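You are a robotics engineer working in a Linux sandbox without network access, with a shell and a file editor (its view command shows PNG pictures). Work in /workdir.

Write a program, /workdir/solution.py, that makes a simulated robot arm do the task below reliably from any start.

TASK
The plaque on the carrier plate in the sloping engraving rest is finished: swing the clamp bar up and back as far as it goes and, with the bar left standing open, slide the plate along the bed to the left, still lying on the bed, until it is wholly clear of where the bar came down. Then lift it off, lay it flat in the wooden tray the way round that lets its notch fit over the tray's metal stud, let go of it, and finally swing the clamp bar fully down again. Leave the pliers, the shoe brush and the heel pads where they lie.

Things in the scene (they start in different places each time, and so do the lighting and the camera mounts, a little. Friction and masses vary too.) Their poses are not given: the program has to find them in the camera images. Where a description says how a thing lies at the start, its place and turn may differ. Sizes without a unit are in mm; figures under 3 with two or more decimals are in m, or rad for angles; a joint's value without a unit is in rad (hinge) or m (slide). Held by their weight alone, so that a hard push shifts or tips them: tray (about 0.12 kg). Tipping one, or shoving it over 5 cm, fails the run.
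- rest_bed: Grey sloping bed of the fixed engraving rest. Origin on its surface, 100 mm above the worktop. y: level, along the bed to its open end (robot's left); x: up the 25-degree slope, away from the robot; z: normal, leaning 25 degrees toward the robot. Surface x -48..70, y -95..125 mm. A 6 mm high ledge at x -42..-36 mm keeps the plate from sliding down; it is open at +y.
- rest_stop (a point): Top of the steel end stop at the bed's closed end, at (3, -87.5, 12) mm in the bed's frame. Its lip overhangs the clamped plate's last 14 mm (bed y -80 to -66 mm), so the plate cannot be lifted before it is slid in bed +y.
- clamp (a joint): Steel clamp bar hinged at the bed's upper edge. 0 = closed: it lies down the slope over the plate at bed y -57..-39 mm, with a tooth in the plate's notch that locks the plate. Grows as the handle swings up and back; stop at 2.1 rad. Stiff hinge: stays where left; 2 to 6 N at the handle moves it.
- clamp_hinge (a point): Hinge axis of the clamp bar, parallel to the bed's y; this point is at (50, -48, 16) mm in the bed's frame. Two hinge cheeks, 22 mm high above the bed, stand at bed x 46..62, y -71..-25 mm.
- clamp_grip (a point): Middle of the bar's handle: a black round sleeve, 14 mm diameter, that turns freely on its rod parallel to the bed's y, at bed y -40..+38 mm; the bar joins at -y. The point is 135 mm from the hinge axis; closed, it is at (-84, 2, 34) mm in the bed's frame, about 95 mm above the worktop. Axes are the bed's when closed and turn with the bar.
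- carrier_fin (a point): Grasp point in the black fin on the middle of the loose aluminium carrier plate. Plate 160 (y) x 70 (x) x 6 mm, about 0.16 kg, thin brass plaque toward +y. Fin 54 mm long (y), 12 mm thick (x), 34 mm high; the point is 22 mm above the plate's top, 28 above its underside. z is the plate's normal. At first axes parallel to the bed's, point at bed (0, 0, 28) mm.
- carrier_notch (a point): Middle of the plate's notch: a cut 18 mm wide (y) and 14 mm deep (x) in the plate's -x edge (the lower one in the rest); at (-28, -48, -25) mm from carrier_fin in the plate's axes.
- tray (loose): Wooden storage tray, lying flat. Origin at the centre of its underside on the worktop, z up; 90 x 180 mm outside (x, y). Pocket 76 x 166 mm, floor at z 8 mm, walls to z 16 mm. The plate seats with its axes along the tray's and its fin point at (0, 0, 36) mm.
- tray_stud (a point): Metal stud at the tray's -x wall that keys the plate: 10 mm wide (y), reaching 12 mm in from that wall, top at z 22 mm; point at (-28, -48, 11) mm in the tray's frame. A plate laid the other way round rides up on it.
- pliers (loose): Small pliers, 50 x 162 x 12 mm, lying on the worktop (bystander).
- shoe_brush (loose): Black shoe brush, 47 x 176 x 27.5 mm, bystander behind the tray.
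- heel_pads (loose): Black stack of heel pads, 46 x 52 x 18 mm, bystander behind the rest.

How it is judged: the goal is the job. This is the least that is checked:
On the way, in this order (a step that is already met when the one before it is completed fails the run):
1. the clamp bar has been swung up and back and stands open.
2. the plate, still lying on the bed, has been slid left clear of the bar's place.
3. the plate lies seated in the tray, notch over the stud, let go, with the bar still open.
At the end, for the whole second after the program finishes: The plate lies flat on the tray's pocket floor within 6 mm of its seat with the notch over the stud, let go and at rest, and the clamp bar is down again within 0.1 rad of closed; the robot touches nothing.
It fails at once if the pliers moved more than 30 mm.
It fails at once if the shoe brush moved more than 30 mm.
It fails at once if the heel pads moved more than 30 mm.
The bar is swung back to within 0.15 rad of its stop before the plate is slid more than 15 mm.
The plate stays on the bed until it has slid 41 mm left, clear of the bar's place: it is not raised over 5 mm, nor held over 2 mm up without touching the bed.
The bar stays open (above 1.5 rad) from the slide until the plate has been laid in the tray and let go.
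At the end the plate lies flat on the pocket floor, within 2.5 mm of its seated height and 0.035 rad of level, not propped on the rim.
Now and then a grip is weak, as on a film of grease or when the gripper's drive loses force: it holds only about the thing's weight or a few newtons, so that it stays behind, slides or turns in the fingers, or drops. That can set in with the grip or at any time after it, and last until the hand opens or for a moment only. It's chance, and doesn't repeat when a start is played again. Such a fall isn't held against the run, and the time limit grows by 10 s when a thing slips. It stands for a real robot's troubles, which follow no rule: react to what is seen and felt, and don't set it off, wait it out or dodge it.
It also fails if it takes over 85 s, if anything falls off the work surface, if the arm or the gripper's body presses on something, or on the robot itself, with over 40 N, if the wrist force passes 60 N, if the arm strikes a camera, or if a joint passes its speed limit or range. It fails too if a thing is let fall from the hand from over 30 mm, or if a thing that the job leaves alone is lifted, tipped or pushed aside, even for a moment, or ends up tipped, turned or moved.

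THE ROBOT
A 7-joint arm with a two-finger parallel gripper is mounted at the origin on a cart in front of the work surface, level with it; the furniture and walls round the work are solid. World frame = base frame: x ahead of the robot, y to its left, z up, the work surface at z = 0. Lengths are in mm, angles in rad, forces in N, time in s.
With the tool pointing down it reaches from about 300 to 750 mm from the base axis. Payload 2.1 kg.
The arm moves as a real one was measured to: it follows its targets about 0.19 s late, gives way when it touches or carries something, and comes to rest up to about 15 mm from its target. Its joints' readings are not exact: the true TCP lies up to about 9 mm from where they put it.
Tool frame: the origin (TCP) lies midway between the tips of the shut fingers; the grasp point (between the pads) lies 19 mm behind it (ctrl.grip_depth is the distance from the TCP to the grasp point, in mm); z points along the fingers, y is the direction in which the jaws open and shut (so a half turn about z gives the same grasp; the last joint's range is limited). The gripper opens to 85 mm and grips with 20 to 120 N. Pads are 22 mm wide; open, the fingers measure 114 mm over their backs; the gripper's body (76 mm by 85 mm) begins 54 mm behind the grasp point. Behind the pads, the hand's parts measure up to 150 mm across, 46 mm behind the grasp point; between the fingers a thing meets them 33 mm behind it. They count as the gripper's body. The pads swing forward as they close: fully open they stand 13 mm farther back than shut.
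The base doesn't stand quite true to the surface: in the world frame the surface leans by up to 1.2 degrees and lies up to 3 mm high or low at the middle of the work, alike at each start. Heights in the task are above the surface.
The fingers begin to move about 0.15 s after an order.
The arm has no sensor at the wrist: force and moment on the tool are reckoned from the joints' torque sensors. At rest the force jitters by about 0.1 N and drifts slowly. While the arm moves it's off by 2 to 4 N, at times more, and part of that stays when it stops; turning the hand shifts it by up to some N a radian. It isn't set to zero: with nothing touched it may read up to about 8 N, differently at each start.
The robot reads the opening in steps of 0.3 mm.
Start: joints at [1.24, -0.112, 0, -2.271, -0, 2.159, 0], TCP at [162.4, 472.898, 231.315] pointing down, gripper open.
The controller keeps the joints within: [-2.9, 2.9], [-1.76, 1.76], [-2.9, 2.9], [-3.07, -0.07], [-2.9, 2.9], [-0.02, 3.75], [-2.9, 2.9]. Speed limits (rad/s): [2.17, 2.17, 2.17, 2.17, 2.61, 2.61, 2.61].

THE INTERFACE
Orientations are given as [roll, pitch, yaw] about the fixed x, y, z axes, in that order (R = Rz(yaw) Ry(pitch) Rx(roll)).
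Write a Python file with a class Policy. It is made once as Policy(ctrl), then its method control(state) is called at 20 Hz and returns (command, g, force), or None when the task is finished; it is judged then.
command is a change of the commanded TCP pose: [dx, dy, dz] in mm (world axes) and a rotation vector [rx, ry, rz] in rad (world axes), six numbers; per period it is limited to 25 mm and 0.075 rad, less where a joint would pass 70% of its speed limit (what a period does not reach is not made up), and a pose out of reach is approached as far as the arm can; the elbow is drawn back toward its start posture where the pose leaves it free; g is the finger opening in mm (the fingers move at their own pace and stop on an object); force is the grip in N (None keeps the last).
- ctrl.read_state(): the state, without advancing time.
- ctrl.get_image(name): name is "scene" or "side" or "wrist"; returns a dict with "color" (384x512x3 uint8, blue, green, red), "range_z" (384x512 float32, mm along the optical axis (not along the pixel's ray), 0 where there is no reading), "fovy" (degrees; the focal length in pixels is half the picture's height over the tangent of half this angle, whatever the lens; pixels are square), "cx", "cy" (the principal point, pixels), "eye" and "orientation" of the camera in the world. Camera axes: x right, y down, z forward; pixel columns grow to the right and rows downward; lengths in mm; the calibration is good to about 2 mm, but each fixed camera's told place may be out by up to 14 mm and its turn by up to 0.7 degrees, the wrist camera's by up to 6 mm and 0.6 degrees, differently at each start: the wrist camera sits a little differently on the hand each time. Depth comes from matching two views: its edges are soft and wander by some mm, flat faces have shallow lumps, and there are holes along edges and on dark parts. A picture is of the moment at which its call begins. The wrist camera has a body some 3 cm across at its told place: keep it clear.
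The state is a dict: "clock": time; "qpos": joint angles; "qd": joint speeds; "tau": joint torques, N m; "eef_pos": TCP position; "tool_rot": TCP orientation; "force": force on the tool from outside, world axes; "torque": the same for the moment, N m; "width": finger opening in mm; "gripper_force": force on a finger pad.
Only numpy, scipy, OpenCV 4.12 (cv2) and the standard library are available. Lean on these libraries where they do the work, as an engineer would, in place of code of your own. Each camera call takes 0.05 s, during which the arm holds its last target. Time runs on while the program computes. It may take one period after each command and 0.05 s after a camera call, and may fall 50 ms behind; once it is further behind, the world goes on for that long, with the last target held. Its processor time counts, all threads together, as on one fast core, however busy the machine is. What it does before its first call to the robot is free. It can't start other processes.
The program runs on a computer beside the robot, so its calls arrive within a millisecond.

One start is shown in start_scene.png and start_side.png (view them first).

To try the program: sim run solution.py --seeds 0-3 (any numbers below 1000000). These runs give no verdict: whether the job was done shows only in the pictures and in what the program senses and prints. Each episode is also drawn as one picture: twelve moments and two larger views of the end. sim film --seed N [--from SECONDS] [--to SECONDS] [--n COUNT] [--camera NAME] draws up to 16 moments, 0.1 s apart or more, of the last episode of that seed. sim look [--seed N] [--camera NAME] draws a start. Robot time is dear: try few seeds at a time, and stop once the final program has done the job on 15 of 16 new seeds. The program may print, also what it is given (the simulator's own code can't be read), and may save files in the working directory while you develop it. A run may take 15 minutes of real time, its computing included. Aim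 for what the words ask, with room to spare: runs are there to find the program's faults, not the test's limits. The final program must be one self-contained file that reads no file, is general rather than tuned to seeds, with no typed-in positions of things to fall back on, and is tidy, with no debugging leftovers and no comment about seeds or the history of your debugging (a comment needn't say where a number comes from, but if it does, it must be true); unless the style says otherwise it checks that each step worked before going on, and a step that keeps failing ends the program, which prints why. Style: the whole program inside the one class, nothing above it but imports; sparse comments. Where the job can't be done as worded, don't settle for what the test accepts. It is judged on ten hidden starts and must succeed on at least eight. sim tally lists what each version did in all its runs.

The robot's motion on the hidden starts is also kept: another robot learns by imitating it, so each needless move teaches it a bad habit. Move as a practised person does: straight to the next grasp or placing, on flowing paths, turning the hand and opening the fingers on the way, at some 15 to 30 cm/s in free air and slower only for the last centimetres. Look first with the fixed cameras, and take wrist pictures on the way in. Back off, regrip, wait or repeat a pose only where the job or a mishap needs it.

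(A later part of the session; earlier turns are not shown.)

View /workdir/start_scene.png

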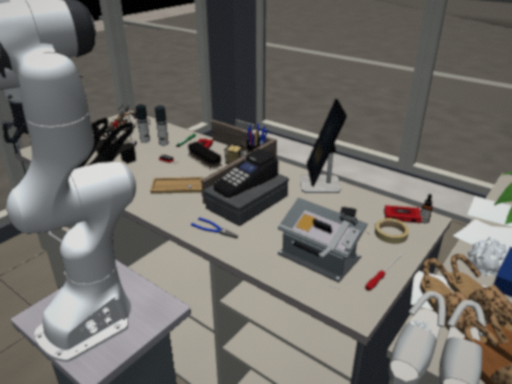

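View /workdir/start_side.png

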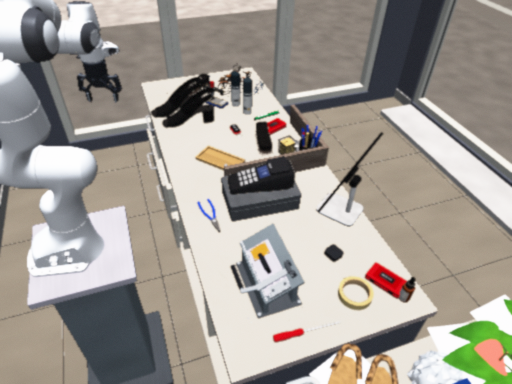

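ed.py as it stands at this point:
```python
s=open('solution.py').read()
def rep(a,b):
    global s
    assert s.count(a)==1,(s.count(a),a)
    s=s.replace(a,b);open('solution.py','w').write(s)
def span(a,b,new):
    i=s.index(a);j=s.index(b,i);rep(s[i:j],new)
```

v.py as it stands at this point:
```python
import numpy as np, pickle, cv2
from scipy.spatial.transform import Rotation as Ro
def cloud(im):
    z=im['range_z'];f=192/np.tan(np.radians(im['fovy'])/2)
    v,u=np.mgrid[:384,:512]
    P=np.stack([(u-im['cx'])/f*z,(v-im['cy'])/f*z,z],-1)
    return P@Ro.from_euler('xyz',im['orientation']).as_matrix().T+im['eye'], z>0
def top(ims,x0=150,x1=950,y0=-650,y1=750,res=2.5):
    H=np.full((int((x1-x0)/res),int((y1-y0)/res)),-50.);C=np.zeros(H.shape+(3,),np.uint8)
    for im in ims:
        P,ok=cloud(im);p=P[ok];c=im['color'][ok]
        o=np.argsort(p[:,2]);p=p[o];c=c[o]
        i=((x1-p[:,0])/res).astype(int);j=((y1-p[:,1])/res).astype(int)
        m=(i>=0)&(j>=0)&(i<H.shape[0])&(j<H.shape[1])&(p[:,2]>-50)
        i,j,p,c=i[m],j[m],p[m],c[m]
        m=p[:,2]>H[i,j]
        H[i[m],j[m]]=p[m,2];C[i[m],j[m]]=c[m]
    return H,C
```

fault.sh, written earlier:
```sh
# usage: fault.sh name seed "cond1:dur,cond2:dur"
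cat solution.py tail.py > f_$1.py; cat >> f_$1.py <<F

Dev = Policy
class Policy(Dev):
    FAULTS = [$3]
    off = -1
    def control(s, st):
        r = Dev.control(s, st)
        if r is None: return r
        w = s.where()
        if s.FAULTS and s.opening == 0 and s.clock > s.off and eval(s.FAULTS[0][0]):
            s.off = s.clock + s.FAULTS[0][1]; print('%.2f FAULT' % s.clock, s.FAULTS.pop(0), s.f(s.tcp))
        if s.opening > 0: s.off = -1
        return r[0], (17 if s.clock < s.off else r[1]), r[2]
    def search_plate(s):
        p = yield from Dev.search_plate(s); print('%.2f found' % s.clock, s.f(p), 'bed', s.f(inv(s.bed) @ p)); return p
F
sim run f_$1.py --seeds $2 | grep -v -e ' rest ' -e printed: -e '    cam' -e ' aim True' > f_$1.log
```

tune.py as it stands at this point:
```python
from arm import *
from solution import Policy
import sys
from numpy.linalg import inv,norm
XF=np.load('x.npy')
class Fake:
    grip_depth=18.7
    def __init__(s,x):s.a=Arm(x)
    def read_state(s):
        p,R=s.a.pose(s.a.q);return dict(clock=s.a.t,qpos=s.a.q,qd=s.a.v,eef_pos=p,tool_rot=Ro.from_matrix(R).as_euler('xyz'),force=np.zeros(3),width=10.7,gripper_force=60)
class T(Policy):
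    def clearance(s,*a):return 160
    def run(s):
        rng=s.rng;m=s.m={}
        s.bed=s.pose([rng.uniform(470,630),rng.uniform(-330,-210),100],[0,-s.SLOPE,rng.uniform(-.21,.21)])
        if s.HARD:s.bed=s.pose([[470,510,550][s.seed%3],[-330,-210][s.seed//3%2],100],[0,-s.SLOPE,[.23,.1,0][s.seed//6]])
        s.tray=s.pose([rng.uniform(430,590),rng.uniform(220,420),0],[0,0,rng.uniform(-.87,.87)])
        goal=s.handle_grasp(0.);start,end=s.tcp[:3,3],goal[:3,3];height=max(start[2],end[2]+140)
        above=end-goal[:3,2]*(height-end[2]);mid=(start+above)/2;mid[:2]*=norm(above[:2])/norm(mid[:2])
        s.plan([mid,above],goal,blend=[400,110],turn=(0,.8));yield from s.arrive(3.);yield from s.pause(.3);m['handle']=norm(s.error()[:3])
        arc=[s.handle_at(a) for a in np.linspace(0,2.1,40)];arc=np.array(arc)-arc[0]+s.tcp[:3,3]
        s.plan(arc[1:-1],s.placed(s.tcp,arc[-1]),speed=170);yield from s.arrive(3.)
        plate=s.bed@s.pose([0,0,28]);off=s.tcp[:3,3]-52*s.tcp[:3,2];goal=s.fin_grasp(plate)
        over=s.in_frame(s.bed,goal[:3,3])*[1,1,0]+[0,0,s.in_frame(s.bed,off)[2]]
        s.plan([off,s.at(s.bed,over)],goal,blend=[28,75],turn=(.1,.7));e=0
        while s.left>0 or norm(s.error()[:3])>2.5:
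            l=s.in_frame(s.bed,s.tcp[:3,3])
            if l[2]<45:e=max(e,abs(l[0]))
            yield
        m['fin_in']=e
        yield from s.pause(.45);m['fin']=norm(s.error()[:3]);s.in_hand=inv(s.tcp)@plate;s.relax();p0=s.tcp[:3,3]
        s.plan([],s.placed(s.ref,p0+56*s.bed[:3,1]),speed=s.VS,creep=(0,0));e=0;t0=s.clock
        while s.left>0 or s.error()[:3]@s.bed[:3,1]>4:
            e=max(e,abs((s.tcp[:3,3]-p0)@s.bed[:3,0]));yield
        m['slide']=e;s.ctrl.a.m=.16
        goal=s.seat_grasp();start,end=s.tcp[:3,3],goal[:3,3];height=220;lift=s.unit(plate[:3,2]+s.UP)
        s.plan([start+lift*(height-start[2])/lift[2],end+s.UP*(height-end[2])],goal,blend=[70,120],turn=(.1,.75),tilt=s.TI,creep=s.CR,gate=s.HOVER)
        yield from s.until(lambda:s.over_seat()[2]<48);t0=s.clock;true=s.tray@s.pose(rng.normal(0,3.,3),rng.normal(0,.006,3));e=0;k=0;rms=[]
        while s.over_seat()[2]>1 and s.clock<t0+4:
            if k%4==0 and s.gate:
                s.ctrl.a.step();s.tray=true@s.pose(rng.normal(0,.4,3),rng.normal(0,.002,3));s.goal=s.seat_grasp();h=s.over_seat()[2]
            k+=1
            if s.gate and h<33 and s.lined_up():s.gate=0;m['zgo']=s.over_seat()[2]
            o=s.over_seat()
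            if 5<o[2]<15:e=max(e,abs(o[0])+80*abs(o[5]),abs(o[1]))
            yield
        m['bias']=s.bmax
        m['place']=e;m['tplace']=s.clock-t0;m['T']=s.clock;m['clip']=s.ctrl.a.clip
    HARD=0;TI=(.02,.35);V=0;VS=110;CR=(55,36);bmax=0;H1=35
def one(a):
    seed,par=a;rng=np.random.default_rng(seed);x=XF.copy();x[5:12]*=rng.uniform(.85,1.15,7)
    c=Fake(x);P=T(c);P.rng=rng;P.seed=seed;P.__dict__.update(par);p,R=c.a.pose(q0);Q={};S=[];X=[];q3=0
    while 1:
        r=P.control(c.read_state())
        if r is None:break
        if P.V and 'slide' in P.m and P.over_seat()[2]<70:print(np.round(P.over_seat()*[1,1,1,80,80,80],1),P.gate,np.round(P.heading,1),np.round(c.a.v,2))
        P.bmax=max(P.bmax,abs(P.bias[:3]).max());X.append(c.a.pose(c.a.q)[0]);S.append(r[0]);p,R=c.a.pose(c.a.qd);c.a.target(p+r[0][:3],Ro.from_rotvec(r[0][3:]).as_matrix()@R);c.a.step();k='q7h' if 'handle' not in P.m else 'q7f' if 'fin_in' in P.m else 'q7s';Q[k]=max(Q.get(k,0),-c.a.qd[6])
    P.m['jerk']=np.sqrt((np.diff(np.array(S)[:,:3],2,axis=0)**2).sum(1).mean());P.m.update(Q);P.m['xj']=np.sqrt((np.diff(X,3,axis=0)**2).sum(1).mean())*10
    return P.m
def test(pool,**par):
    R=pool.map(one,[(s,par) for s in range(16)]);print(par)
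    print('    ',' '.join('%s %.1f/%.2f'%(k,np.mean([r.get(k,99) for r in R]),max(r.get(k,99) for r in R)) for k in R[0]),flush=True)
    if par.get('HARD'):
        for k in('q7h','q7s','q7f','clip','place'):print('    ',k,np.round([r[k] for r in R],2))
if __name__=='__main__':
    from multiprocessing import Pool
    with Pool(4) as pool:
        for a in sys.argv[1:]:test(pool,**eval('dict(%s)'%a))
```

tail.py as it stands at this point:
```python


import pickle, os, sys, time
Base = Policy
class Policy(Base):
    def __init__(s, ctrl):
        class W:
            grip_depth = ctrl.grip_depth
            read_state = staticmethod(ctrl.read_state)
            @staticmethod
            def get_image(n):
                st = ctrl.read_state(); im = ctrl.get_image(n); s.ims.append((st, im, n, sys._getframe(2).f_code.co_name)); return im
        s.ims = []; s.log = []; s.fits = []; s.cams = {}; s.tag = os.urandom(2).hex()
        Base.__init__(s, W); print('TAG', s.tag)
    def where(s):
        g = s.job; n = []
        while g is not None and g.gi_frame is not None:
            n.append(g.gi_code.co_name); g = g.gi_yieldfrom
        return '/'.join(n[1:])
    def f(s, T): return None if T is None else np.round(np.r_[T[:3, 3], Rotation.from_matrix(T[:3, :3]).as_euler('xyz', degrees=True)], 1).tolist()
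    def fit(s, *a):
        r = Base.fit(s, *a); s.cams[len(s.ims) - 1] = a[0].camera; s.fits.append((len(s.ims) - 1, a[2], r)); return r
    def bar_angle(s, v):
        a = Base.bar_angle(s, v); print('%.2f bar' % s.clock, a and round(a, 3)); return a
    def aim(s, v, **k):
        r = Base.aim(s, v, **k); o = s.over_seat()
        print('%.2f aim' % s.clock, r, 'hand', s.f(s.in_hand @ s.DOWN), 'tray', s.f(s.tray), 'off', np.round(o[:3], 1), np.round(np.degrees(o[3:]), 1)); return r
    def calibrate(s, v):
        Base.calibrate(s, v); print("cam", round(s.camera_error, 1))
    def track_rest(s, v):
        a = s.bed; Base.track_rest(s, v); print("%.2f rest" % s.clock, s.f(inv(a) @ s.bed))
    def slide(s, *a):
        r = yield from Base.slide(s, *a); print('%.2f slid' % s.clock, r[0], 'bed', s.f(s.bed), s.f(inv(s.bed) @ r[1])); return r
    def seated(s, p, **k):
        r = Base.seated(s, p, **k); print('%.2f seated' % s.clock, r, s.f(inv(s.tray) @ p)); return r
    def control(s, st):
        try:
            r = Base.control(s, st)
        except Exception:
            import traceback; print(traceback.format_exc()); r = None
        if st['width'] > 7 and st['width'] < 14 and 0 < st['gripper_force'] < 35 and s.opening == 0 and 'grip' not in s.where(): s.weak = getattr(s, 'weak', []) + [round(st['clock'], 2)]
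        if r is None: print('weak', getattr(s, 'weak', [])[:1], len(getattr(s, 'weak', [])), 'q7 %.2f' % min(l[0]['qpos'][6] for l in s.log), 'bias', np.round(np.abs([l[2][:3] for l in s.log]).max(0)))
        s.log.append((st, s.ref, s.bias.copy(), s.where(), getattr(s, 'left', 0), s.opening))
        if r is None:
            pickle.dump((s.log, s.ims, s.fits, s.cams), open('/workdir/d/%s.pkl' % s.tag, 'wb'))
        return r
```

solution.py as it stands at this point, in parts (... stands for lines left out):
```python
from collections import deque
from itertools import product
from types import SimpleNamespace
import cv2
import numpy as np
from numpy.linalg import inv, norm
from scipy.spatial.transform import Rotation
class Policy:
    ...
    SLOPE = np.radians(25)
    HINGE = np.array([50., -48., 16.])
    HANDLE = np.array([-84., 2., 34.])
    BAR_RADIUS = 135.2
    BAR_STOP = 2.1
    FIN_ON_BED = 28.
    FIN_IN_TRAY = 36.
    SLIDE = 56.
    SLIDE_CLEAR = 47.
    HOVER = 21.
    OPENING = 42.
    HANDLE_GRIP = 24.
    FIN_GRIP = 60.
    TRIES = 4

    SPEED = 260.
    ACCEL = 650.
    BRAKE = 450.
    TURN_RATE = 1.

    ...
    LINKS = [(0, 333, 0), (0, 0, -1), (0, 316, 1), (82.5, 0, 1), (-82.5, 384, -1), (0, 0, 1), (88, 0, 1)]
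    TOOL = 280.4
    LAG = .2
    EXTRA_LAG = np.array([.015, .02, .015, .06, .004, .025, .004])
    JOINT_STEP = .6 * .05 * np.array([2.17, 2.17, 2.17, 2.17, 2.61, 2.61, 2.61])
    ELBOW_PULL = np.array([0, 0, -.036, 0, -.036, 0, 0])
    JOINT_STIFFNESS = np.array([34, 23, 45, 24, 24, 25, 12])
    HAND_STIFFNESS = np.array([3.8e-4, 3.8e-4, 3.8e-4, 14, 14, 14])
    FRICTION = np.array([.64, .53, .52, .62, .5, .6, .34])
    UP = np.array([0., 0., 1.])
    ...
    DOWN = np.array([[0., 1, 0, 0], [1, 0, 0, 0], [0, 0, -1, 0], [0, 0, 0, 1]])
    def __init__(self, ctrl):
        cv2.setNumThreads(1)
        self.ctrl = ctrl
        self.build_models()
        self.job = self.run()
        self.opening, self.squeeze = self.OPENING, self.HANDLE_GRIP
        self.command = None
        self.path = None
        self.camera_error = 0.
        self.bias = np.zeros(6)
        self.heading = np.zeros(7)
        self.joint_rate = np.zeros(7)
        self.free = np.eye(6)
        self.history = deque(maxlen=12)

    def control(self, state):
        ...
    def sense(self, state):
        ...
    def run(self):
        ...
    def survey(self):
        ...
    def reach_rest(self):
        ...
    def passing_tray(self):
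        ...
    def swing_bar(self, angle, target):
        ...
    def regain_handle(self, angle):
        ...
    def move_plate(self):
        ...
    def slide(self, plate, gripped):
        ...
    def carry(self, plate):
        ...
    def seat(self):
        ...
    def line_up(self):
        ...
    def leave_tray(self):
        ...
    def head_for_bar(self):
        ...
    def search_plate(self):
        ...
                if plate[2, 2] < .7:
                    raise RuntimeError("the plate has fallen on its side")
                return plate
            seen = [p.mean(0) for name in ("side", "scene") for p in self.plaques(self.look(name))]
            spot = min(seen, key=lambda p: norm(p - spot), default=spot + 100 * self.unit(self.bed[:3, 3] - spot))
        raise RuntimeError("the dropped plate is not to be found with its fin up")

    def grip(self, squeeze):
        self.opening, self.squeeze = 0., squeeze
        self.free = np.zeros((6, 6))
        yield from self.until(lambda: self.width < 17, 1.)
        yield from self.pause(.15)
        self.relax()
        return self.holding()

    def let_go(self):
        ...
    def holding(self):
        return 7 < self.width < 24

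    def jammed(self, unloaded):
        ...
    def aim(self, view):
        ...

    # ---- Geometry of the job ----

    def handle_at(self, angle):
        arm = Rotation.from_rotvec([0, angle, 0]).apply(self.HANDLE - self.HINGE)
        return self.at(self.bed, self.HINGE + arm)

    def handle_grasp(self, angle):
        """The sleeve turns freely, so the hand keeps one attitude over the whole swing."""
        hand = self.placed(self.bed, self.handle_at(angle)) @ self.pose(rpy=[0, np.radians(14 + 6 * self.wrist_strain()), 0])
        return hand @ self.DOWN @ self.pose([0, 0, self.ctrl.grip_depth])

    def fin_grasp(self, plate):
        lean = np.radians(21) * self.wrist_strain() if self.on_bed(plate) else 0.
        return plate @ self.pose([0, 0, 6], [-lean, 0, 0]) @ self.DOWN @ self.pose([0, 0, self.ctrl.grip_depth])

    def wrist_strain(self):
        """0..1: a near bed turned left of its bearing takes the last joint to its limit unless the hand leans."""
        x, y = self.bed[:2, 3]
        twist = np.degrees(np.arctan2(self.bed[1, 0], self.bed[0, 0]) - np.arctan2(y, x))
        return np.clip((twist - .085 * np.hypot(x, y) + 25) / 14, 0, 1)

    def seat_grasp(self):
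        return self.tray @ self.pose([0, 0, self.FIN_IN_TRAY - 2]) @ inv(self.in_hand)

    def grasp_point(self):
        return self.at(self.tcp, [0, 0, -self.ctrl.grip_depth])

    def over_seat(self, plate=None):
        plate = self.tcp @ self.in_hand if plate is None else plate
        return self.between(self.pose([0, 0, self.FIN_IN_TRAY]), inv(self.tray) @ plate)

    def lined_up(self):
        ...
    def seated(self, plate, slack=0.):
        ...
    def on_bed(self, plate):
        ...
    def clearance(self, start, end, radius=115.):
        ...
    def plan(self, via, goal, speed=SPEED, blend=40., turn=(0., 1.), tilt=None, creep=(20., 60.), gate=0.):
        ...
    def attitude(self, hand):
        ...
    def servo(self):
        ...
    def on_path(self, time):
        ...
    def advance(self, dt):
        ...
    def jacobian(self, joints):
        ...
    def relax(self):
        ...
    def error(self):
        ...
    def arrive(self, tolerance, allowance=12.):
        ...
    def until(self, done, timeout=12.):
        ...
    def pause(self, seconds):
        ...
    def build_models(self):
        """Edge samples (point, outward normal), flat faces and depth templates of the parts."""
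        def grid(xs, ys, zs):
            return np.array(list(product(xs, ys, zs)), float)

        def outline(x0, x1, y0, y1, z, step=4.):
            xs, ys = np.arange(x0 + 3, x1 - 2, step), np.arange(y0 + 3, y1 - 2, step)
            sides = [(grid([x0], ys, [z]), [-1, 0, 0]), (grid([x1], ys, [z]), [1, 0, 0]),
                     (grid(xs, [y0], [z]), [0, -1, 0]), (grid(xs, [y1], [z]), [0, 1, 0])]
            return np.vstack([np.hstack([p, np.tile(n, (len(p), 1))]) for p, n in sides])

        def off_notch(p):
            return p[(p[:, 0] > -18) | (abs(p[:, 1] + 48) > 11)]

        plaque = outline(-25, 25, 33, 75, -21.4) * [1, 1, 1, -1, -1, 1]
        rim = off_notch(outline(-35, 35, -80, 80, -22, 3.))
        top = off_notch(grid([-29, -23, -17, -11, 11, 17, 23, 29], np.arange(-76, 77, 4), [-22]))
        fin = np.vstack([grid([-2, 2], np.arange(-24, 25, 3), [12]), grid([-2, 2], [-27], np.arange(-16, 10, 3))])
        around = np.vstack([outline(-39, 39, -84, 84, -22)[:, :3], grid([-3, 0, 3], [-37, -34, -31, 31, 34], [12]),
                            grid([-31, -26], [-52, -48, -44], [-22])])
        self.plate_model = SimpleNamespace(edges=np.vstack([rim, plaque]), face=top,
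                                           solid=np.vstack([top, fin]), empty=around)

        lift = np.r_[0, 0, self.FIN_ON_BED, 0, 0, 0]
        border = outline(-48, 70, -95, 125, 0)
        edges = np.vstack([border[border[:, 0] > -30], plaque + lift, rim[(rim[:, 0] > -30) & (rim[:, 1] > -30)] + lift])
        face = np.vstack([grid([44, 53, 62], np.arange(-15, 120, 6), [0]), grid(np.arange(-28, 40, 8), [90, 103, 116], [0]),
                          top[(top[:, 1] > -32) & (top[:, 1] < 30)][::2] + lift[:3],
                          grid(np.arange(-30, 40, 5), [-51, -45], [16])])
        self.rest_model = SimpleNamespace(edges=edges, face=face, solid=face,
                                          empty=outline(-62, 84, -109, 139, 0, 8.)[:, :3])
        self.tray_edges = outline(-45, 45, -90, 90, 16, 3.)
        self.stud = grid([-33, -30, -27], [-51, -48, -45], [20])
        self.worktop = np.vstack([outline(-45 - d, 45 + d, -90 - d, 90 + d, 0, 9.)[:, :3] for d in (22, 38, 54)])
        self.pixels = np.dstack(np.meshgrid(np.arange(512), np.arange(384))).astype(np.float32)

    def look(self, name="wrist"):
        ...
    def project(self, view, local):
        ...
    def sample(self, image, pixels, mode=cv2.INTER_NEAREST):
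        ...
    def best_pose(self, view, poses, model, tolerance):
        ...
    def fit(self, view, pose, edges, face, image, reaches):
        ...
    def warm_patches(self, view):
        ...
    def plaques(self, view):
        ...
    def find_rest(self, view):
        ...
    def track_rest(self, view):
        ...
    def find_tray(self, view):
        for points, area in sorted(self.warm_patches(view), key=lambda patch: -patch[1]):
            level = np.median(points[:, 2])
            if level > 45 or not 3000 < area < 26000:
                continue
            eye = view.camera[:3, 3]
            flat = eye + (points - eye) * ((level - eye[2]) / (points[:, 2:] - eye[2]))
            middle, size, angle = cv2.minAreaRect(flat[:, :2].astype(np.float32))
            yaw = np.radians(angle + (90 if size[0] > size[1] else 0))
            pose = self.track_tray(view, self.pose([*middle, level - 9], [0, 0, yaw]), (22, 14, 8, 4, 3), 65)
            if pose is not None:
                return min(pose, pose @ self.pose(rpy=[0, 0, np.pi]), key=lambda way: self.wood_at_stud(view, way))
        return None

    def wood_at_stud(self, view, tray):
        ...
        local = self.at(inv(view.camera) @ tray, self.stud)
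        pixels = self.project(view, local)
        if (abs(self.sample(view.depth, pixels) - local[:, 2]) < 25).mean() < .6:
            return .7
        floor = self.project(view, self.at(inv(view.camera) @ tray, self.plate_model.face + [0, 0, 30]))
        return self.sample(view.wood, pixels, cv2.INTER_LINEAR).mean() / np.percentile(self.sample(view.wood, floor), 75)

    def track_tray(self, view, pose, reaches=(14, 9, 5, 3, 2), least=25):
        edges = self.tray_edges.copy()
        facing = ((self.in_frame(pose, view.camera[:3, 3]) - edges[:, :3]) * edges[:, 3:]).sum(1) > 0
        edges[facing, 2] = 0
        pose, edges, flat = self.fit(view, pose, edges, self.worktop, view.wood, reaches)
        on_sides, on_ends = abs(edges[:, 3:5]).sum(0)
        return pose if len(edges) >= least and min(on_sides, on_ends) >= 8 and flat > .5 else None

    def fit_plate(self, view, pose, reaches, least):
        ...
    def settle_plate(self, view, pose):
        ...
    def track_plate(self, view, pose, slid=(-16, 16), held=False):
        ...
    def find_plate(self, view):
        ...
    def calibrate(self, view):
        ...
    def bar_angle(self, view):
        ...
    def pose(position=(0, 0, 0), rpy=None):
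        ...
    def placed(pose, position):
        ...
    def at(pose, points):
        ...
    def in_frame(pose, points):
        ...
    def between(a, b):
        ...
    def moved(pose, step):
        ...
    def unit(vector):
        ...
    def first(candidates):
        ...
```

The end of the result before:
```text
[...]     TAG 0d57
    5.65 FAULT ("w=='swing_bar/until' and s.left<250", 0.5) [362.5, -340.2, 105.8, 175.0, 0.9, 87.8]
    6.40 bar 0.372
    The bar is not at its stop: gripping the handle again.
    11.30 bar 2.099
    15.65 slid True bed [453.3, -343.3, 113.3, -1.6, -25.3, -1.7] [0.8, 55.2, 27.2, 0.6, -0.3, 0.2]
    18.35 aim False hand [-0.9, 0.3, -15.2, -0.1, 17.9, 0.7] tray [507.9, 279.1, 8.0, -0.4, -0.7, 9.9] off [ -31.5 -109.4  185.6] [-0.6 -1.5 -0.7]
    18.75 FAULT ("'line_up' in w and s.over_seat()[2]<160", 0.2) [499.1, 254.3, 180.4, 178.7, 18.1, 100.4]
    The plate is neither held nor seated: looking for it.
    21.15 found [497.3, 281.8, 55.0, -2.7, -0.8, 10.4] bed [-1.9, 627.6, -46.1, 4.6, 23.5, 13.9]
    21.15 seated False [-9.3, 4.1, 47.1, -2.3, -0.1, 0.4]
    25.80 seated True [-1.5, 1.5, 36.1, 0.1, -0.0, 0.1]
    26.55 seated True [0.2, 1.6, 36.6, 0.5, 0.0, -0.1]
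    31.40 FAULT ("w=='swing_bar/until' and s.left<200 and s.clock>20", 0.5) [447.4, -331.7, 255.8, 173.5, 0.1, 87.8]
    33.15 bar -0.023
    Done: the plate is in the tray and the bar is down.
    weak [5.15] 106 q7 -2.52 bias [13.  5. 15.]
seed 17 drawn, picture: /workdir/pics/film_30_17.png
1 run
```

```bash
cd /workdir; cat > scan.py <<'E'
from tune import *
import itertools
from multiprocessing import Pool
def run(a):
    x,y,yaw,lean,ht=a
    c=Fake(XF);P=T(c);P.bed=P.pose([x,y,100],[0,-P.SLOPE,np.radians(yaw)]);P.tray=P.pose([500,330,0])
    A=c.a;rec=[]
    def hg(t):return P.placed(P.bed,P.handle_at(t))@P.pose(rpy=[0,np.radians(ht),0])@P.DOWN@P.pose([0,0,18.7])
    P.ref=P.pose(A.pose(q0)[0]);P.ref[:3,:3]=A.pose(q0)[1]
    def go(hold,*a,**k):
        P.plan(*a,**k);t=0
        while t<P.path.times[-1]+hold:
            t+=.05;P.ref=P.on_path(t)[1];A.target(P.ref[:3,3],P.ref[:3,:3]);rec.append(A.qd.copy())
    goal=hg(0);start,end=P.ref[:3,3],goal[:3,3];above=end-goal[:3,2]*140;mid=(start+above)/2;mid[:2]*=norm(above[:2])/norm(mid[:2])
    go(.8,[mid,above],goal,blend=[400,110],turn=(0,.8));go(1,[hg(t)[:3,3] for t in(.5,1,1.6)],hg(2.1),speed=170);n=len(rec)
    plate=P.bed@P.pose([0,0,28]);off=P.at(P.ref,[0,0,-52]);goal=plate@P.pose([0,0,6],[-np.radians(lean),0,0])@P.DOWN@P.pose([0,0,18.7])
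    over=P.in_frame(P.bed,goal[:3,3])*[1,1,0]+[0,0,P.in_frame(P.bed,off)[2]]
    go(.8,[off,P.at(P.bed,over)],goal,blend=[28,75],turn=(.1,.7));P.in_hand=inv(goal)@plate
    go(.3,[],P.placed(goal,goal[:3,3]+56*P.bed[:3,1]),speed=110,creep=(0,0))
    goal=P.seat_grasp();start,end=P.ref[:3,3],goal[:3,3];lift=P.unit(plate[:3,2]+P.UP)
    go(0,[start+lift*(215-start[2])/lift[2],end+P.UP*190],goal,blend=[70,120],turn=(.1,.75),tilt=(.02,.35))
    R=np.array(rec);return -R[:n,6].min(),-R[n:,6].min(),abs(R[n:,4]).max(),A.clip
if __name__=='__main__':
  L=(0,8,14,20,24,28,32,36);print(L)
  with Pool(4) as pool:
    for x,y,yaw in itertools.product((450,490,540,600),(-345,-210),(-10,0,6,12)):
        R=pool.map(run,[(x,y,yaw,l,14 if i<4 else 20) for i,l in enumerate(L)]);d=yaw-np.degrees(np.arctan2(y,x))
        print(x,y,'%3d d%2.0f s0 %2.0f h %.2f %.2f'%(yaw,d,np.degrees(np.arctan(np.tan(np.radians(d))*.4226)),R[0][0],R[-1][0]),'|',' '.join('%.2f/%.1f'%r[1:3] for r in R))
E
python3 scan.py
```

View /workdir/pics/film_29_16.png

```text
(0, 8, 14, 20, 24, 28, 32, 36)
450 -345 -10 d27 s0 12 h 2.55 2.34 | 2.85/0.9 2.68/0.8 2.10/0.9 2.10/1.5 2.05/1.6 2.05/1.7 2.05/1.7 2.05/1.8
450 -345   0 d37 s0 18 h 2.82 2.59 | 3.04/0.9 3.03/0.9 3.03/1.0 2.29/1.1 2.22/1.8 2.21/1.9 2.21/2.0 2.21/2.0
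450 -345   6 d43 s0 22 h 2.96 2.73 | 3.13/0.9 3.16/1.0 3.25/1.2 3.90/1.9 4.31/2.7 2.32/0.7 2.32/0.7 2.31/0.7
450 -345  12 d49 s0 26 h 3.09 2.86 | 3.21/0.9 3.27/1.0 3.40/1.2 3.87/1.7 4.34/2.2 4.18/2.5 4.17/2.4 2.42/0.7
450 -210 -10 d15 s0  6 h 1.92 1.87 | 2.58/0.8 1.84/0.6 1.84/1.0 1.84/1.5 1.82/1.5 1.82/1.5 1.82/1.5 1.82/1.5
450 -210   0 d25 s0 11 h 2.24 2.13 | 2.87/0.9 2.60/0.7 2.03/0.5 2.03/0.6 1.99/0.7 1.99/0.9 1.99/1.1 1.99/1.8
450 -210   6 d31 s0 14 h 2.43 2.29 | 2.99/1.0 2.94/1.0 2.36/0.6 2.14/0.6 2.09/0.6 2.09/0.7 2.09/0.7 2.09/0.9
450 -210  12 d37 s0 18 h 2.61 2.44 | 3.10/1.0 3.12/1.0 2.54/0.5 2.57/0.8 2.19/0.6 2.19/0.7 2.19/0.8 2.19/0.7
490 -345 -10 d25 s0 11 h 2.49 2.30 | 2.72/0.8 2.41/0.5 2.06/0.5 2.06/1.3 2.01/1.5 2.01/1.6 2.01/1.6 2.01/1.7
490 -345   0 d35 s0 17 h 2.75 2.54 | 2.93/0.8 2.85/0.8 2.64/0.6 2.25/0.7 2.18/1.7 2.18/1.8 2.18/1.9 2.18/1.9
490 -345   6 d41 s0 20 h 2.88 2.67 | 3.03/0.8 3.02/0.8 3.00/0.8 2.71/0.6 2.30/1.5 2.28/1.9 2.28/2.0 2.28/2.1
490 -345  12 d47 s0 24 h 3.01 2.80 | 3.12/0.8 3.15/0.9 3.21/1.0 3.36/1.1 4.17/2.1 2.48/0.7 2.42/0.7 2.38/2.3
490 -210 -10 d13 s0  6 h 1.99 1.90 | 2.53/0.8 1.82/0.9 1.82/1.2 1.82/1.4 1.80/1.4 1.80/1.5 1.80/1.5 1.80/1.5
490 -210   0 d23 s0 10 h 2.32 2.16 | 2.82/0.9 2.56/0.7 2.01/1.3 2.01/1.6 1.97/1.6 1.97/1.7 1.97/1.7 1.97/1.7
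490 -210   6 d29 s0 13 h 2.51 2.32 | 2.94/1.0 2.87/0.9 2.12/0.4 2.12/0.8 2.07/1.8 2.07/1.8 2.07/1.8 2.07/1.9
490 -210  12 d35 s0 17 h 2.70 2.48 | 3.05/1.0 3.05/1.0 3.14/1.2 2.23/0.6 2.17/0.6 2.17/0.7 2.17/0.8 2.17/1.0
540 -345 -10 d23 s0 10 h 2.41 2.25 | 2.53/0.6 2.16/0.3 2.00/0.4 2.00/1.0 1.96/1.2 1.96/1.4 1.96/1.5 1.96/1.5
540 -345   0 d33 s0 15 h 2.65 2.47 | 2.78/0.7 2.61/0.5 2.31/0.4 2.19/0.7 2.13/1.1 2.13/1.6 2.13/1.7 2.13/1.7
540 -345   6 d39 s0 19 h 2.78 2.60 | 2.89/0.7 2.81/0.6 2.66/0.5 2.32/0.6 2.25/0.7 2.24/1.7 2.23/1.8 2.23/1.9
540 -345  12 d45 s0 23 h 2.91 2.72 | 3.00/0.7 2.97/0.7 2.92/0.7 2.77/0.5 2.46/0.2 2.35/0.8 2.34/2.0 2.34/2.1
540 -210 -10 d11 s0  5 h 2.05 1.94 | 2.33/0.6 1.80/0.6 1.80/1.1 1.80/1.3 1.78/1.3 1.78/1.4 1.78/1.4 1.78/1.4
540 -210   0 d21 s0  9 h 2.37 2.19 | 2.67/0.8 2.21/0.3 1.99/1.0 1.99/1.4 1.94/1.5 1.94/1.5 1.94/1.6 1.94/1.6
540 -210   6 d27 s0 12 h 2.54 2.34 | 2.82/0.8 2.61/0.7 2.10/0.7 2.10/1.4 2.04/1.6 2.04/1.7 2.04/1.7 2.04/1.7
540 -210  12 d33 s0 15 h 2.69 2.48 | 2.94/0.9 2.86/0.8 2.60/0.6 2.21/1.5 2.14/1.7 2.14/1.8 2.14/1.9 2.14/1.9
600 -345 -10 d20 s0  9 h 2.29 2.16 | 2.32/0.4 1.99/0.3 1.94/0.3 1.94/0.7 1.91/0.9 1.91/1.1 1.91/1.2 1.91/1.3
600 -345   0 d30 s0 14 h 2.53 2.38 | 2.59/0.5 2.39/0.3 2.15/0.3 2.13/0.5 2.08/0.7 2.08/1.0 2.08/1.3 2.08/1.5
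600 -345   6 d36 s0 17 h 2.66 2.50 | 2.72/0.5 2.59/0.4 2.41/0.4 2.25/0.5 2.19/0.6 2.19/0.9 2.18/1.3 2.18/1.6
600 -345  12 d42 s0 21 h 2.78 2.62 | 2.84/0.6 2.76/0.5 2.65/0.4 2.44/0.5 2.31/0.6 2.30/0.5 2.29/0.9 2.29/1.8
600 -210 -10 d 9 s0  4 h 2.01 1.92 | 2.07/0.4 1.76/0.4 1.76/0.8 1.76/1.0 1.74/1.1 1.74/1.2 1.74/1.2 1.74/1.3
600 -210   0 d19 s0  8 h 2.30 2.16 | 2.45/0.6 1.98/0.2 1.94/0.5 1.94/1.0 1.91/1.2 1.91/1.3 1.91/1.4 1.91/1.5
600 -210   6 d25 s0 11 h 2.46 2.29 | 2.62/0.7 2.31/0.4 2.06/0.4 2.05/1.0 2.01/1.3 2.01/1.4 2.01/1.5 2.01/1.6
600 -210  12 d31 s0 14 h 2.61 2.43 | 2.76/0.7 2.57/0.5 2.23/0.3 2.16/0.7 2.11/1.3 2.11/1.5 2.11/1.6 2.11/1.7
```

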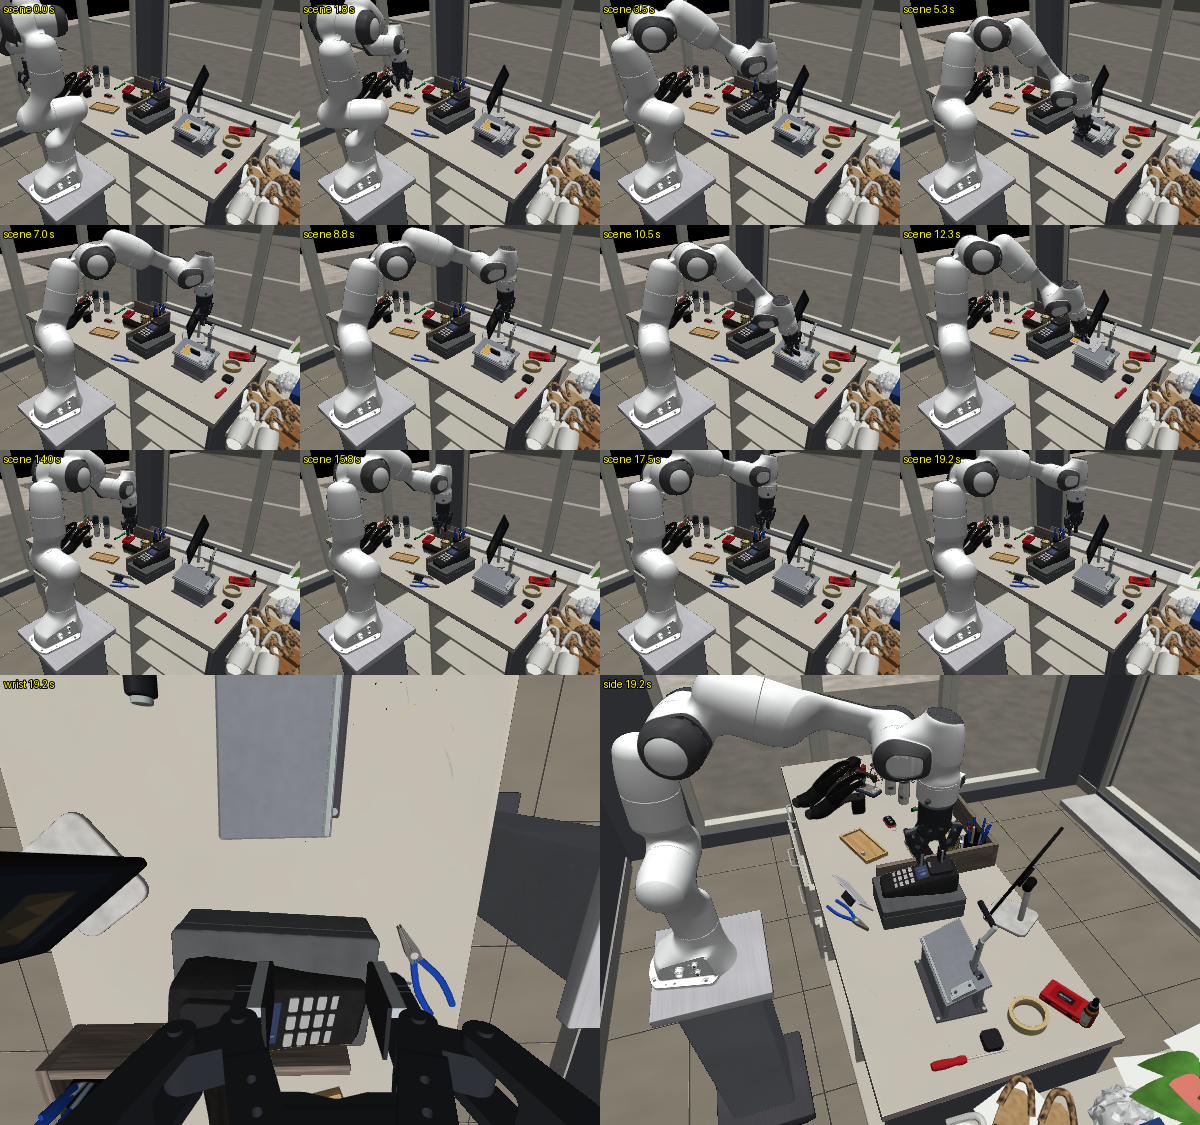

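```bash
cd /workdir; python3 - <<'E'
from ed import *
span("    def handle_grasp","    def seat_grasp",'''    def handle_grasp(self, angle):
        """The sleeve turns freely, so the hand keeps one attitude over the whole swing."""
        upright = np.radians(14 + np.clip(self.bed_twist()[1] / 2, 0, 6))
        hand = self.placed(self.bed, self.handle_at(angle)) @ self.pose(rpy=[0, upright, 0])
        return hand @ self.DOWN @ self.pose([0, 0, self.ctrl.grip_depth])

    def fin_grasp(self, plate):
        """Where the last joint would reach its limit, the hand leans about the jaw axis into the arm's plane."""
        twist, excess = self.bed_twist()
        in_plane = np.degrees(np.arctan(np.tan(np.radians(twist)) * np.sin(self.SLOPE)))
        lean = min((in_plane + 2) * np.clip((excess + 2) / 8, 0, 1) + max(excess - 13, 0), 37)
        hand = plate @ self.pose([0, 0, 6], [-np.radians(lean) if self.on_bed(plate) else 0, 0, 0])
        return hand @ self.DOWN @ self.pose([0, 0, self.ctrl.grip_depth])

    def bed_twist(self):
        """Degrees by which the bed is turned left of its bearing, and beyond what suits the wrist at that reach."""
        x, y = self.bed[:2, 3]
        twist = np.degrees(np.arctan2(self.bed[1, 0], self.bed[0, 0]) - np.arctan2(y, x))
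        return twist, twist - (.085 * np.hypot(x, y) - 24)

''')
rep("    HANDLE_GRIP = 24.\n    FIN_GRIP = 60.\n","""    # Opening ordered and force. The fingers are not ordered shut on the sleeve: if it slipped
    # behind the pads, their links would crush it.
    HANDLE_GRIP = (8., 35.)
    FIN_GRIP = (0., 60.)
""")
rep("self.OPENING, self.HANDLE_GRIP\n","self.OPENING, None\n")
rep("""    def grip(self, squeeze):
        self.opening, self.squeeze = 0., squeeze""","""    def grip(self, order):
        self.opening, self.squeeze = order""")
rep("return 7 < self.width < 24","return max(7, self.opening + 1.5) < self.width < 24")
rep("outline(-45, 45, -90, 90, 16, 3.)","outline(-45, 45, -90, 90, 16, 2.)")
rep("(22, 14, 8, 4, 3), 65)","(22, 14, 8, 4, 3), 95)")
rep("least=25):\n        edges = self.tray_edges","least=35):\n        edges = self.tray_edges")
rep("min(on_sides, on_ends) >= 8","on_sides >= 15 and on_ends >= 4")
t=open('tune.py').read()
t=t.replace("[470,510,550]","[450,485,530]").replace("[-330,-210]","[-345,-210]").replace("[.23,.1,0]","[.2,.1,0]")
open('tune.py','w').write(t)
E
sed -i 's/s.opening == 0/s.opening < 10/; s/if s.opening > 0:/if s.opening > 10:/' fault.sh tail.py; sed -i "s/0 < st\['gripper_force'\] < 35/0 < st['gripper_force'] < .5 * s.squeeze/" tail.py
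python3 tune.py "" HARD=1
for s in $(seq 100 159); do f=$(sim look --seed $s --camera side | sed 's/picture: //'); mv $f pics/L$s.png; done
python3 - <<'E'
from v import *
cam=Ro.from_euler('xyz',[-2.32,-.005,-.362]).as_matrix();eye=np.array([209,-917,1003]);f=192/np.tan(np.radians(51.237)/2)
for s in range(100,160):
    im=cv2.imread('pics/L%d.png'%s);hsv=cv2.cvtColor(im,cv2.COLOR_BGR2HSV);m=cv2.inRange(hsv,(10,110,100),(32,255,255));m[:200]=0;m[:,335:]=0;m[320:]=0
    v,u=np.nonzero(m)
    if len(u)<30:print(s,'none');continue
    def bp(u,v,z):
        d=np.c_[(u-254)/f,(v-192)/f,np.ones(len(u))]@cam.T;return (eye+d*((z-eye[2])/d[:,2:])).mean(0)
    p=bp(u,v,106);Y,X=np.mgrid[:384,:512];k=(np.hypot(X-u.mean()-7,Y-v.mean()-12)<15);k&=hsv[...,2]<np.percentile(hsv[...,2][k],12)+15
    b,a=np.nonzero(k);q=bp(a,b,124)+[10,0,0];yaw=np.degrees(np.arctan2(q[0]-p[0],p[1]-q[1]))
    if p[0]<520:print(s,p.round(),round(yaw))
E
```

```text
{}
     handle 2.4/3.41 fin_in 3.2/6.10 fin 1.2/1.73 slide 2.5/4.80 zgo 22.8/28.14 bias 9.9/12.84 place 1.0/2.07 tplace 1.5/1.80 T 16.2/18.85 clip 1.0/2.31 jerk 2.1/2.52 q7h 2.5/2.82 q7s 2.6/2.74 q7f 2.4/2.69 xj 7.1/8.52
{'HARD': 1}
     handle 2.2/2.71 fin_in 2.9/3.92 fin 1.5/2.56 slide 2.4/4.76 zgo 24.9/30.18 bias 9.7/13.41 place 0.9/1.61 tplace 1.5/1.70 T 17.1/18.95 clip 1.2/2.32 jerk 2.1/2.61 q7h 2.6/2.88 q7s 2.5/2.80 q7f 2.1/2.66 xj 6.9/8.58
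     q7h [2.88 2.83 2.76 2.45 2.5  2.56 2.76 2.7  2.68 2.3  2.4  2.51 2.62 2.63 2.65 2.18]
     q7s [2.8  2.75 2.67 2.42 2.44 2.49 2.68 2.63 2.6  2.32 2.34 2.66 2.55 2.56 2.56 2.16]
     q7f [1.74 1.38 2.42 1.98 1.86 2.45 1.78 2.21 2.13 2.53 1.58 2.61 2.66 2.41 2.52 2.04]
     clip [0.89 1.   1.94 0.81 1.75 0.9  1.06 1.71 0.93 0.97 1.54 0.79 2.32 0.92 0.82 1.23]
     place [0.65 0.83 0.8  0.78 1.04 1.03 1.36 0.69 1.61 0.87 0.92 1.24 0.91 0.75 1.04 0.57]
102 [ 515. -211.  106.] -2
103 [ 412. -185.  106.] 9
105 [ 497. -222.  106.] 2
106 [ 475. -258.  106.] 0
107 [ 464. -293.  106.] 8
111 [ 443. -273.  106.] 6
112 [ 502. -262.  106.] -11
114 [ 464. -194.  106.] 6
115 [ 485. -130.  106.] 1
117 [ 510. -176.  106.] -2
121 [ 446. -293.  106.] 3
127 [ 514. -300.  106.] 10
128 [ 483. -235.  106.] -2
129 [ 443. -274.  106.] 9
130 [ 516. -203.  106.] -2
132 [ 436. -254.  106.] 11
133 [ 470. -117.  106.] 4
135 [ 490. -253.  106.] 4
137 [ 470. -228.  106.] 4
138 [ 448. -229.  106.] 10
139 [ 493. -171.  106.] 2
141 [ 493. -228.  106.] -4
147 [ 473. -239.  106.] 4
148 [ 506. -242.  106.] 5
150 [ 433. -204.  106.] 0
151 [ 459. -138.  106.] 13
152 [ 461. -248.  106.] 3
153 [ 518. -190.  106.] 6
155 [ 467. -164.  106.] 3
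```

```bash
cd /workdir; rm pics/L*.png
sh fault.sh a 12 "(\"w=='swing_bar/until' and s.left<110 and s.clock>15\",.8)" &
cat solution.py tail.py > dev.py; for s in 103 132 151 107; do sim run dev.py --seeds $s > r$s.log & done; wait; cat f_a.log r1*.log | grep -v -e printed: -e '    cam'; rm r1*.log
```

```text
seed 12: stopped at 23.68 s: the arm or the gripper's body pressed on something with over 40 N (gripper body on sleeve_c0) (23.68 s)
  peaks (forces smoothed over 0.04 s; joint_speed as a share of its limit): {'wrist_N': 15.89, 'joint_speed': 0.49}
    TAG 2fe3
    7.40 bar 2.112
    11.30 slid True bed [484.3, -274.3, 112.5, -1.6, -26.3, -6.0] [1.9, 55.5, 28.0, 0.8, -0.3, 0.2]
    13.90 aim False hand [2.1, -0.2, -14.5, -0.0, 4.0, 0.2] tray [484.9, 385.0, 10.3, -0.4, -1.2, 4.2] off [  -9.9 -118.3  182.4] [-0.8 -1.2 -0. ]
    16.35 seated True [-0.0, -0.8, 36.6, 0.2, 0.1, -0.2]
    17.15 seated True [2.0, 0.1, 36.9, 0.8, -0.0, -0.4]
    22.65 FAULT ("w=='swing_bar/until' and s.left<110 and s.clock>15", 0.8) [406.4, -255.8, 187.8, 167.7, 1.0, 83.4]
seed 12 drawn, picture: /workdir/pics/film_34_12.png
1 run
seed 103: ran (27.55 s)
  peaks (forces smoothed over 0.04 s; joint_speed as a share of its limit): {'wrist_N': 20.69, 'joint_speed': 0.52}
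    TAG 7630
    3.40 rest [-2.8, 0.5, -1.0, 0.3, 0.1, 0.3]
    7.45 bar 2.102
    9.70 rest [2.0, 2.6, -0.9, 0.1, 0.6, 0.5]
    12.35 slid True bed [422.3, -255.6, 105.5, -1.3, -24.8, 9.8] [2.1, 53.5, 25.7, 0.1, -0.3, 0.4]
    15.25 aim False hand [4.2, -0.1, -14.6, 0.2, 32.6, 0.3] tray [482.7, 296.7, 4.7, -0.5, -0.8, 22.6] off [-49.  -78.3 190.1] [-0.5 -0.7 -0. ]
    16.50 aim False hand [4.4, -0.2, -14.7, 0.2, 32.6, 0.4] tray [482.7, 296.7, 4.7, -0.5, -0.8, 22.6] off [-1.3 -2.  47.5] [-0.8 -0.2 -0.2]
    16.75 aim False hand [4.5, -0.2, -14.7, -0.1, 32.5, 0.3] tray [482.7, 296.7, 4.7, -0.5, -0.8, 22.6] off [-1.5  0.3 40.6] [-0.3 -0.3 -0.1]
    17.00 aim True hand [4.6, -0.1, -14.8, 0.1, 32.9, 0.3] tray [481.5, 291.6, 0.3, -1.0, -0.3, 22.9] off [ 0.4  4.6 32.9] [ 0.6 -0.4 -0.3]
    17.25 aim True hand [4.6, -0.2, -15.0, -0.1, 32.7, 0.3] tray [481.6, 291.5, 0.4, -0.9, -0.2, 22.9] off [ 0.5  1.9 23.3] [-0.1 -0.4 -0.2]
    18.05 aim True hand [4.2, -0.1, -14.7, 0.1, 33.2, 0.3] tray [481.1, 292.6, -0.0, -1.1, -0.1, 22.8] off [ 0.1 -2.1  0.6] [0.4 0.2 0.1]
    18.05 seated True [0.1, -2.1, 36.6, 0.4, 0.2, 0.1]
    18.75 seated True [2.6, -1.1, 36.2, 0.2, 0.1, 0.2]
    25.10 bar -0.004
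    Done: the plate is in the tray and the bar is down.
    weak [11.7] 4 q7 -2.51 bias [6. 6. 7.]
seed 103 drawn, picture: /workdir/pics/film_31_103.png
1 run
seed 107: ran (29.35 s)
  peaks (forces smoothed over 0.04 s; joint_speed as a share of its limit): {'wrist_N': 17.23, 'joint_speed': 0.7}
    TAG 8cf5
    3.95 rest [-3.6, 1.5, -0.8, 0.3, 0.0, 0.2]
    8.05 bar 2.101
    10.70 rest [0.1, -0.6, -0.5, -0.2, 0.6, 0.3]
    13.75 slid True bed [484.1, -348.7, 105.0, -2.1, -25.3, 7.6] [1.9, 55.8, 27.4, -0.0, -0.6, -0.3]
    17.00 aim False hand [3.9, -0.1, -17.9, -0.8, 28.0, -0.6] tray [487.5, 308.5, 2.2, -0.1, -1.4, -24.5] off [  53.1 -113.9  178.3] [ 1.6 -1.4  1.9]
    17.90 aim False hand [3.9, 0.1, -18.0, -0.5, 28.0, -0.2] tray [487.5, 308.5, 2.2, -0.1, -1.4, -24.5] off [-2.4 -1.9 45.4] [-0.1  0.1 -0.4]
    18.15 aim False hand [4.6, 0.0, -17.9, -0.7, 27.6, -0.3] tray [487.5, 308.5, 2.2, -0.1, -1.4, -24.5] off [ 2.1 -0.4 37.5] [-0.4 -0.1 -0.3]
    18.40 aim True hand [3.9, 0.2, -17.8, -0.4, 27.9, -0.3] tray [487.1, 301.6, -1.4, -0.4, -1.5, -24.3] off [-2.2  8.8 37.2] [ 0.6  0.1 -0.1]
    18.65 aim True hand [3.7, 0.3, -17.8, -0.3, 28.0, -0.3] tray [487.0, 301.7, -1.5, -0.4, -1.5, -24.4] off [-1.1  5.6 27.7] [0.6 0.  0.1]
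    18.90 aim True hand [3.7, -0.0, -17.9, -0.5, 28.1, -0.3] tray [486.9, 301.8, -1.4, -0.4, -1.4, -24.4] off [ 0.9 -0.9 17.7] [ 0.2 -0.4  0. ]
    19.80 aim True hand [3.8, 0.2, -17.9, -0.2, 28.4, -0.2] tray [486.6, 302.1, -1.0, -0.3, -1.4, -24.3] off [1.2 0.3 0.3] [ 0.2  0.2 -0.2]
    19.80 seated True [1.2, 0.3, 36.3, 0.2, 0.2, -0.2]
    20.55 seated True [1.0, 0.5, 36.3, 0.3, -0.1, -0.2]
    26.90 bar -0.002
    Done: the plate is in the tray and the bar is down.
    weak [] 0 q7 -2.71 bias [6. 7. 8.]
seed 107 drawn, picture: /workdir/pics/film_32_107.png
1 run
seed 132: ran (28.5 s)
  peaks (forces smoothed over 0.04 s; joint_speed as a share of its limit): {'wrist_N': 19.84, 'joint_speed': 0.56}
    TAG 74df
    3.70 rest [-4.6, 3.4, -0.2, 0.2, 0.5, 0.1]
    7.80 bar 2.108
    10.35 rest [3.4, 4.3, 0.1, -0.4, 0.4, 0.8]
    13.25 slid True bed [460.8, -301.6, 109.2, -1.7, -25.0, 10.5] [1.8, 54.7, 26.3, 0.4, -0.6, 0.6]
    16.10 aim True hand [6.4, 0.3, -14.7, -0.7, 32.7, 0.2] tray [540.7, 297.8, 2.9, -1.5, -0.4, 43.9] off [-90.6 -64.6 181.7] [-0.8 -1.3 -1.7]
    17.10 aim True hand [6.6, 0.4, -14.8, -0.6, 32.9, 0.0] tray [541.1, 297.8, 4.0, -1.0, 0.0, 44.1] off [-7.2 -0.8 45.7] [-1.1  0.5 -0.5]
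    17.35 aim False hand [6.7, 0.4, -14.9, -0.7, 32.8, 0.0] tray [541.1, 297.8, 4.0, -1.0, 0.0, 44.1] off [-2.7  0.6 42.2] [-0.9  0.1 -0.3]
    17.60 aim False hand [6.6, 0.4, -15.0, -0.7, 32.9, -0.1] tray [541.1, 297.8, 4.0, -1.0, 0.0, 44.1] off [-1.9  1.7 36.7] [ 0.1  0.1 -0.1]
    17.85 aim False hand [6.8, 0.3, -14.9, -0.9, 32.7, -0.1] tray [541.1, 297.8, 4.0, -1.0, 0.0, 44.1] off [-2.2  0.4 24.6] [-0.3 -0.  -0. ]
    18.10 aim True hand [6.5, 0.0, -14.8, -1.1, 32.9, -0.1] tray [541.4, 298.4, 3.8, -1.1, 0.0, 44.0] off [-1.6  0.2 18.2] [-0.4 -0.1  0.1]
    18.75 aim True hand [6.4, 0.2, -14.6, -0.6, 32.9, -0.1] tray [541.1, 298.8, 3.7, -1.0, -0.1, 43.9] off [-0.8  0.2  0.7] [-0.1  0.6  0.1]
    18.75 seated True [-0.8, 0.2, 36.7, -0.1, 0.6, 0.1]
    19.50 seated True [2.0, -1.0, 36.2, 0.1, 0.1, -0.1]
    26.05 bar -0.006
    Done: the plate is in the tray and the bar is down.
    weak [] 0 q7 -2.69 bias [7. 6. 8.]
seed 132 drawn, picture: /workdir/pics/film_33_132.png
1 run
seed 151: ran (26.2 s)
  peaks (forces smoothed over 0.04 s; joint_speed as a share of its limit): {'wrist_N': 20.78, 'joint_speed': 0.63}
    TAG 0ec5
    3.20 rest [-2.5, 0.1, -0.6, 0.2, 0.0, 0.4]
    7.15 bar 2.113
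    8.95 rest [0.5, 2.0, 0.5, -0.0, 0.1, 0.4]
    11.35 slid True bed [464.0, -196.3, 110.0, -1.4, -26.2, 6.1] [2.3, 54.7, 26.6, -0.0, 0.2, 0.9]
    13.90 aim True hand [3.7, 0.1, -11.7, 0.0, 15.2, 0.2] tray [470.8, 409.1, 3.5, -1.2, -0.5, 42.1] off [-74.6 -81.2 189.5] [-1.8 -1.8 -1.8]
    14.85 aim True hand [3.6, 0.1, -11.5, 0.1, 15.1, 0.0] tray [472.3, 410.6, 3.4, -1.2, -0.8, 42.2] off [-6.9  0.5 44.6] [0.1 1.5 0. ]
    15.10 aim False hand [3.6, 0.1, -11.7, 0.1, 15.4, 0.0] tray [472.3, 410.6, 3.4, -1.2, -0.8, 42.2] off [-0.7 -1.9 39.6] [0.1 0.4 0.1]
    15.35 aim True hand [3.5, 0.0, -11.6, -0.1, 15.3, 0.1] tray [472.3, 411.0, 3.4, -1.1, -0.7, 42.1] off [ 0.8 -1.1 33.6] [-0.3 -0.3  0.2]
    15.60 aim True hand [3.4, 0.1, -11.6, 0.0, 15.2, 0.0] tray [472.0, 411.3, 3.4, -1.3, -0.8, 42.1] off [ 0.4 -2.  26. ] [-0.4  0.1  0.1]
    15.85 aim True hand [3.5, -0.0, -11.5, -0.0, 15.1, -0.0] tray [471.9, 411.4, 3.3, -1.3, -0.7, 42.1] off [ 0.3 -2.  19.8] [-0.3 -0.1  0. ]
    16.70 aim True hand [3.4, 0.0, -11.5, 0.1, 15.6, -0.0] tray [471.3, 411.6, 3.6, -1.1, -0.7, 42.2] off [ 0.2 -0.8  0.5] [ 0.3  0.  -0.1]
    16.70 seated True [0.2, -0.8, 36.5, 0.3, 0.0, -0.1]
    17.45 seated True [1.3, -0.5, 36.4, 0.6, 0.1, -0.0]
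    23.75 bar -0.005
    Done: the plate is in the tray and the bar is down.
    weak [] 0 q7 -2.28 bias [5. 5. 6.]
seed 151 drawn, picture: /workdir/pics/film_35_151.png
1 run
```

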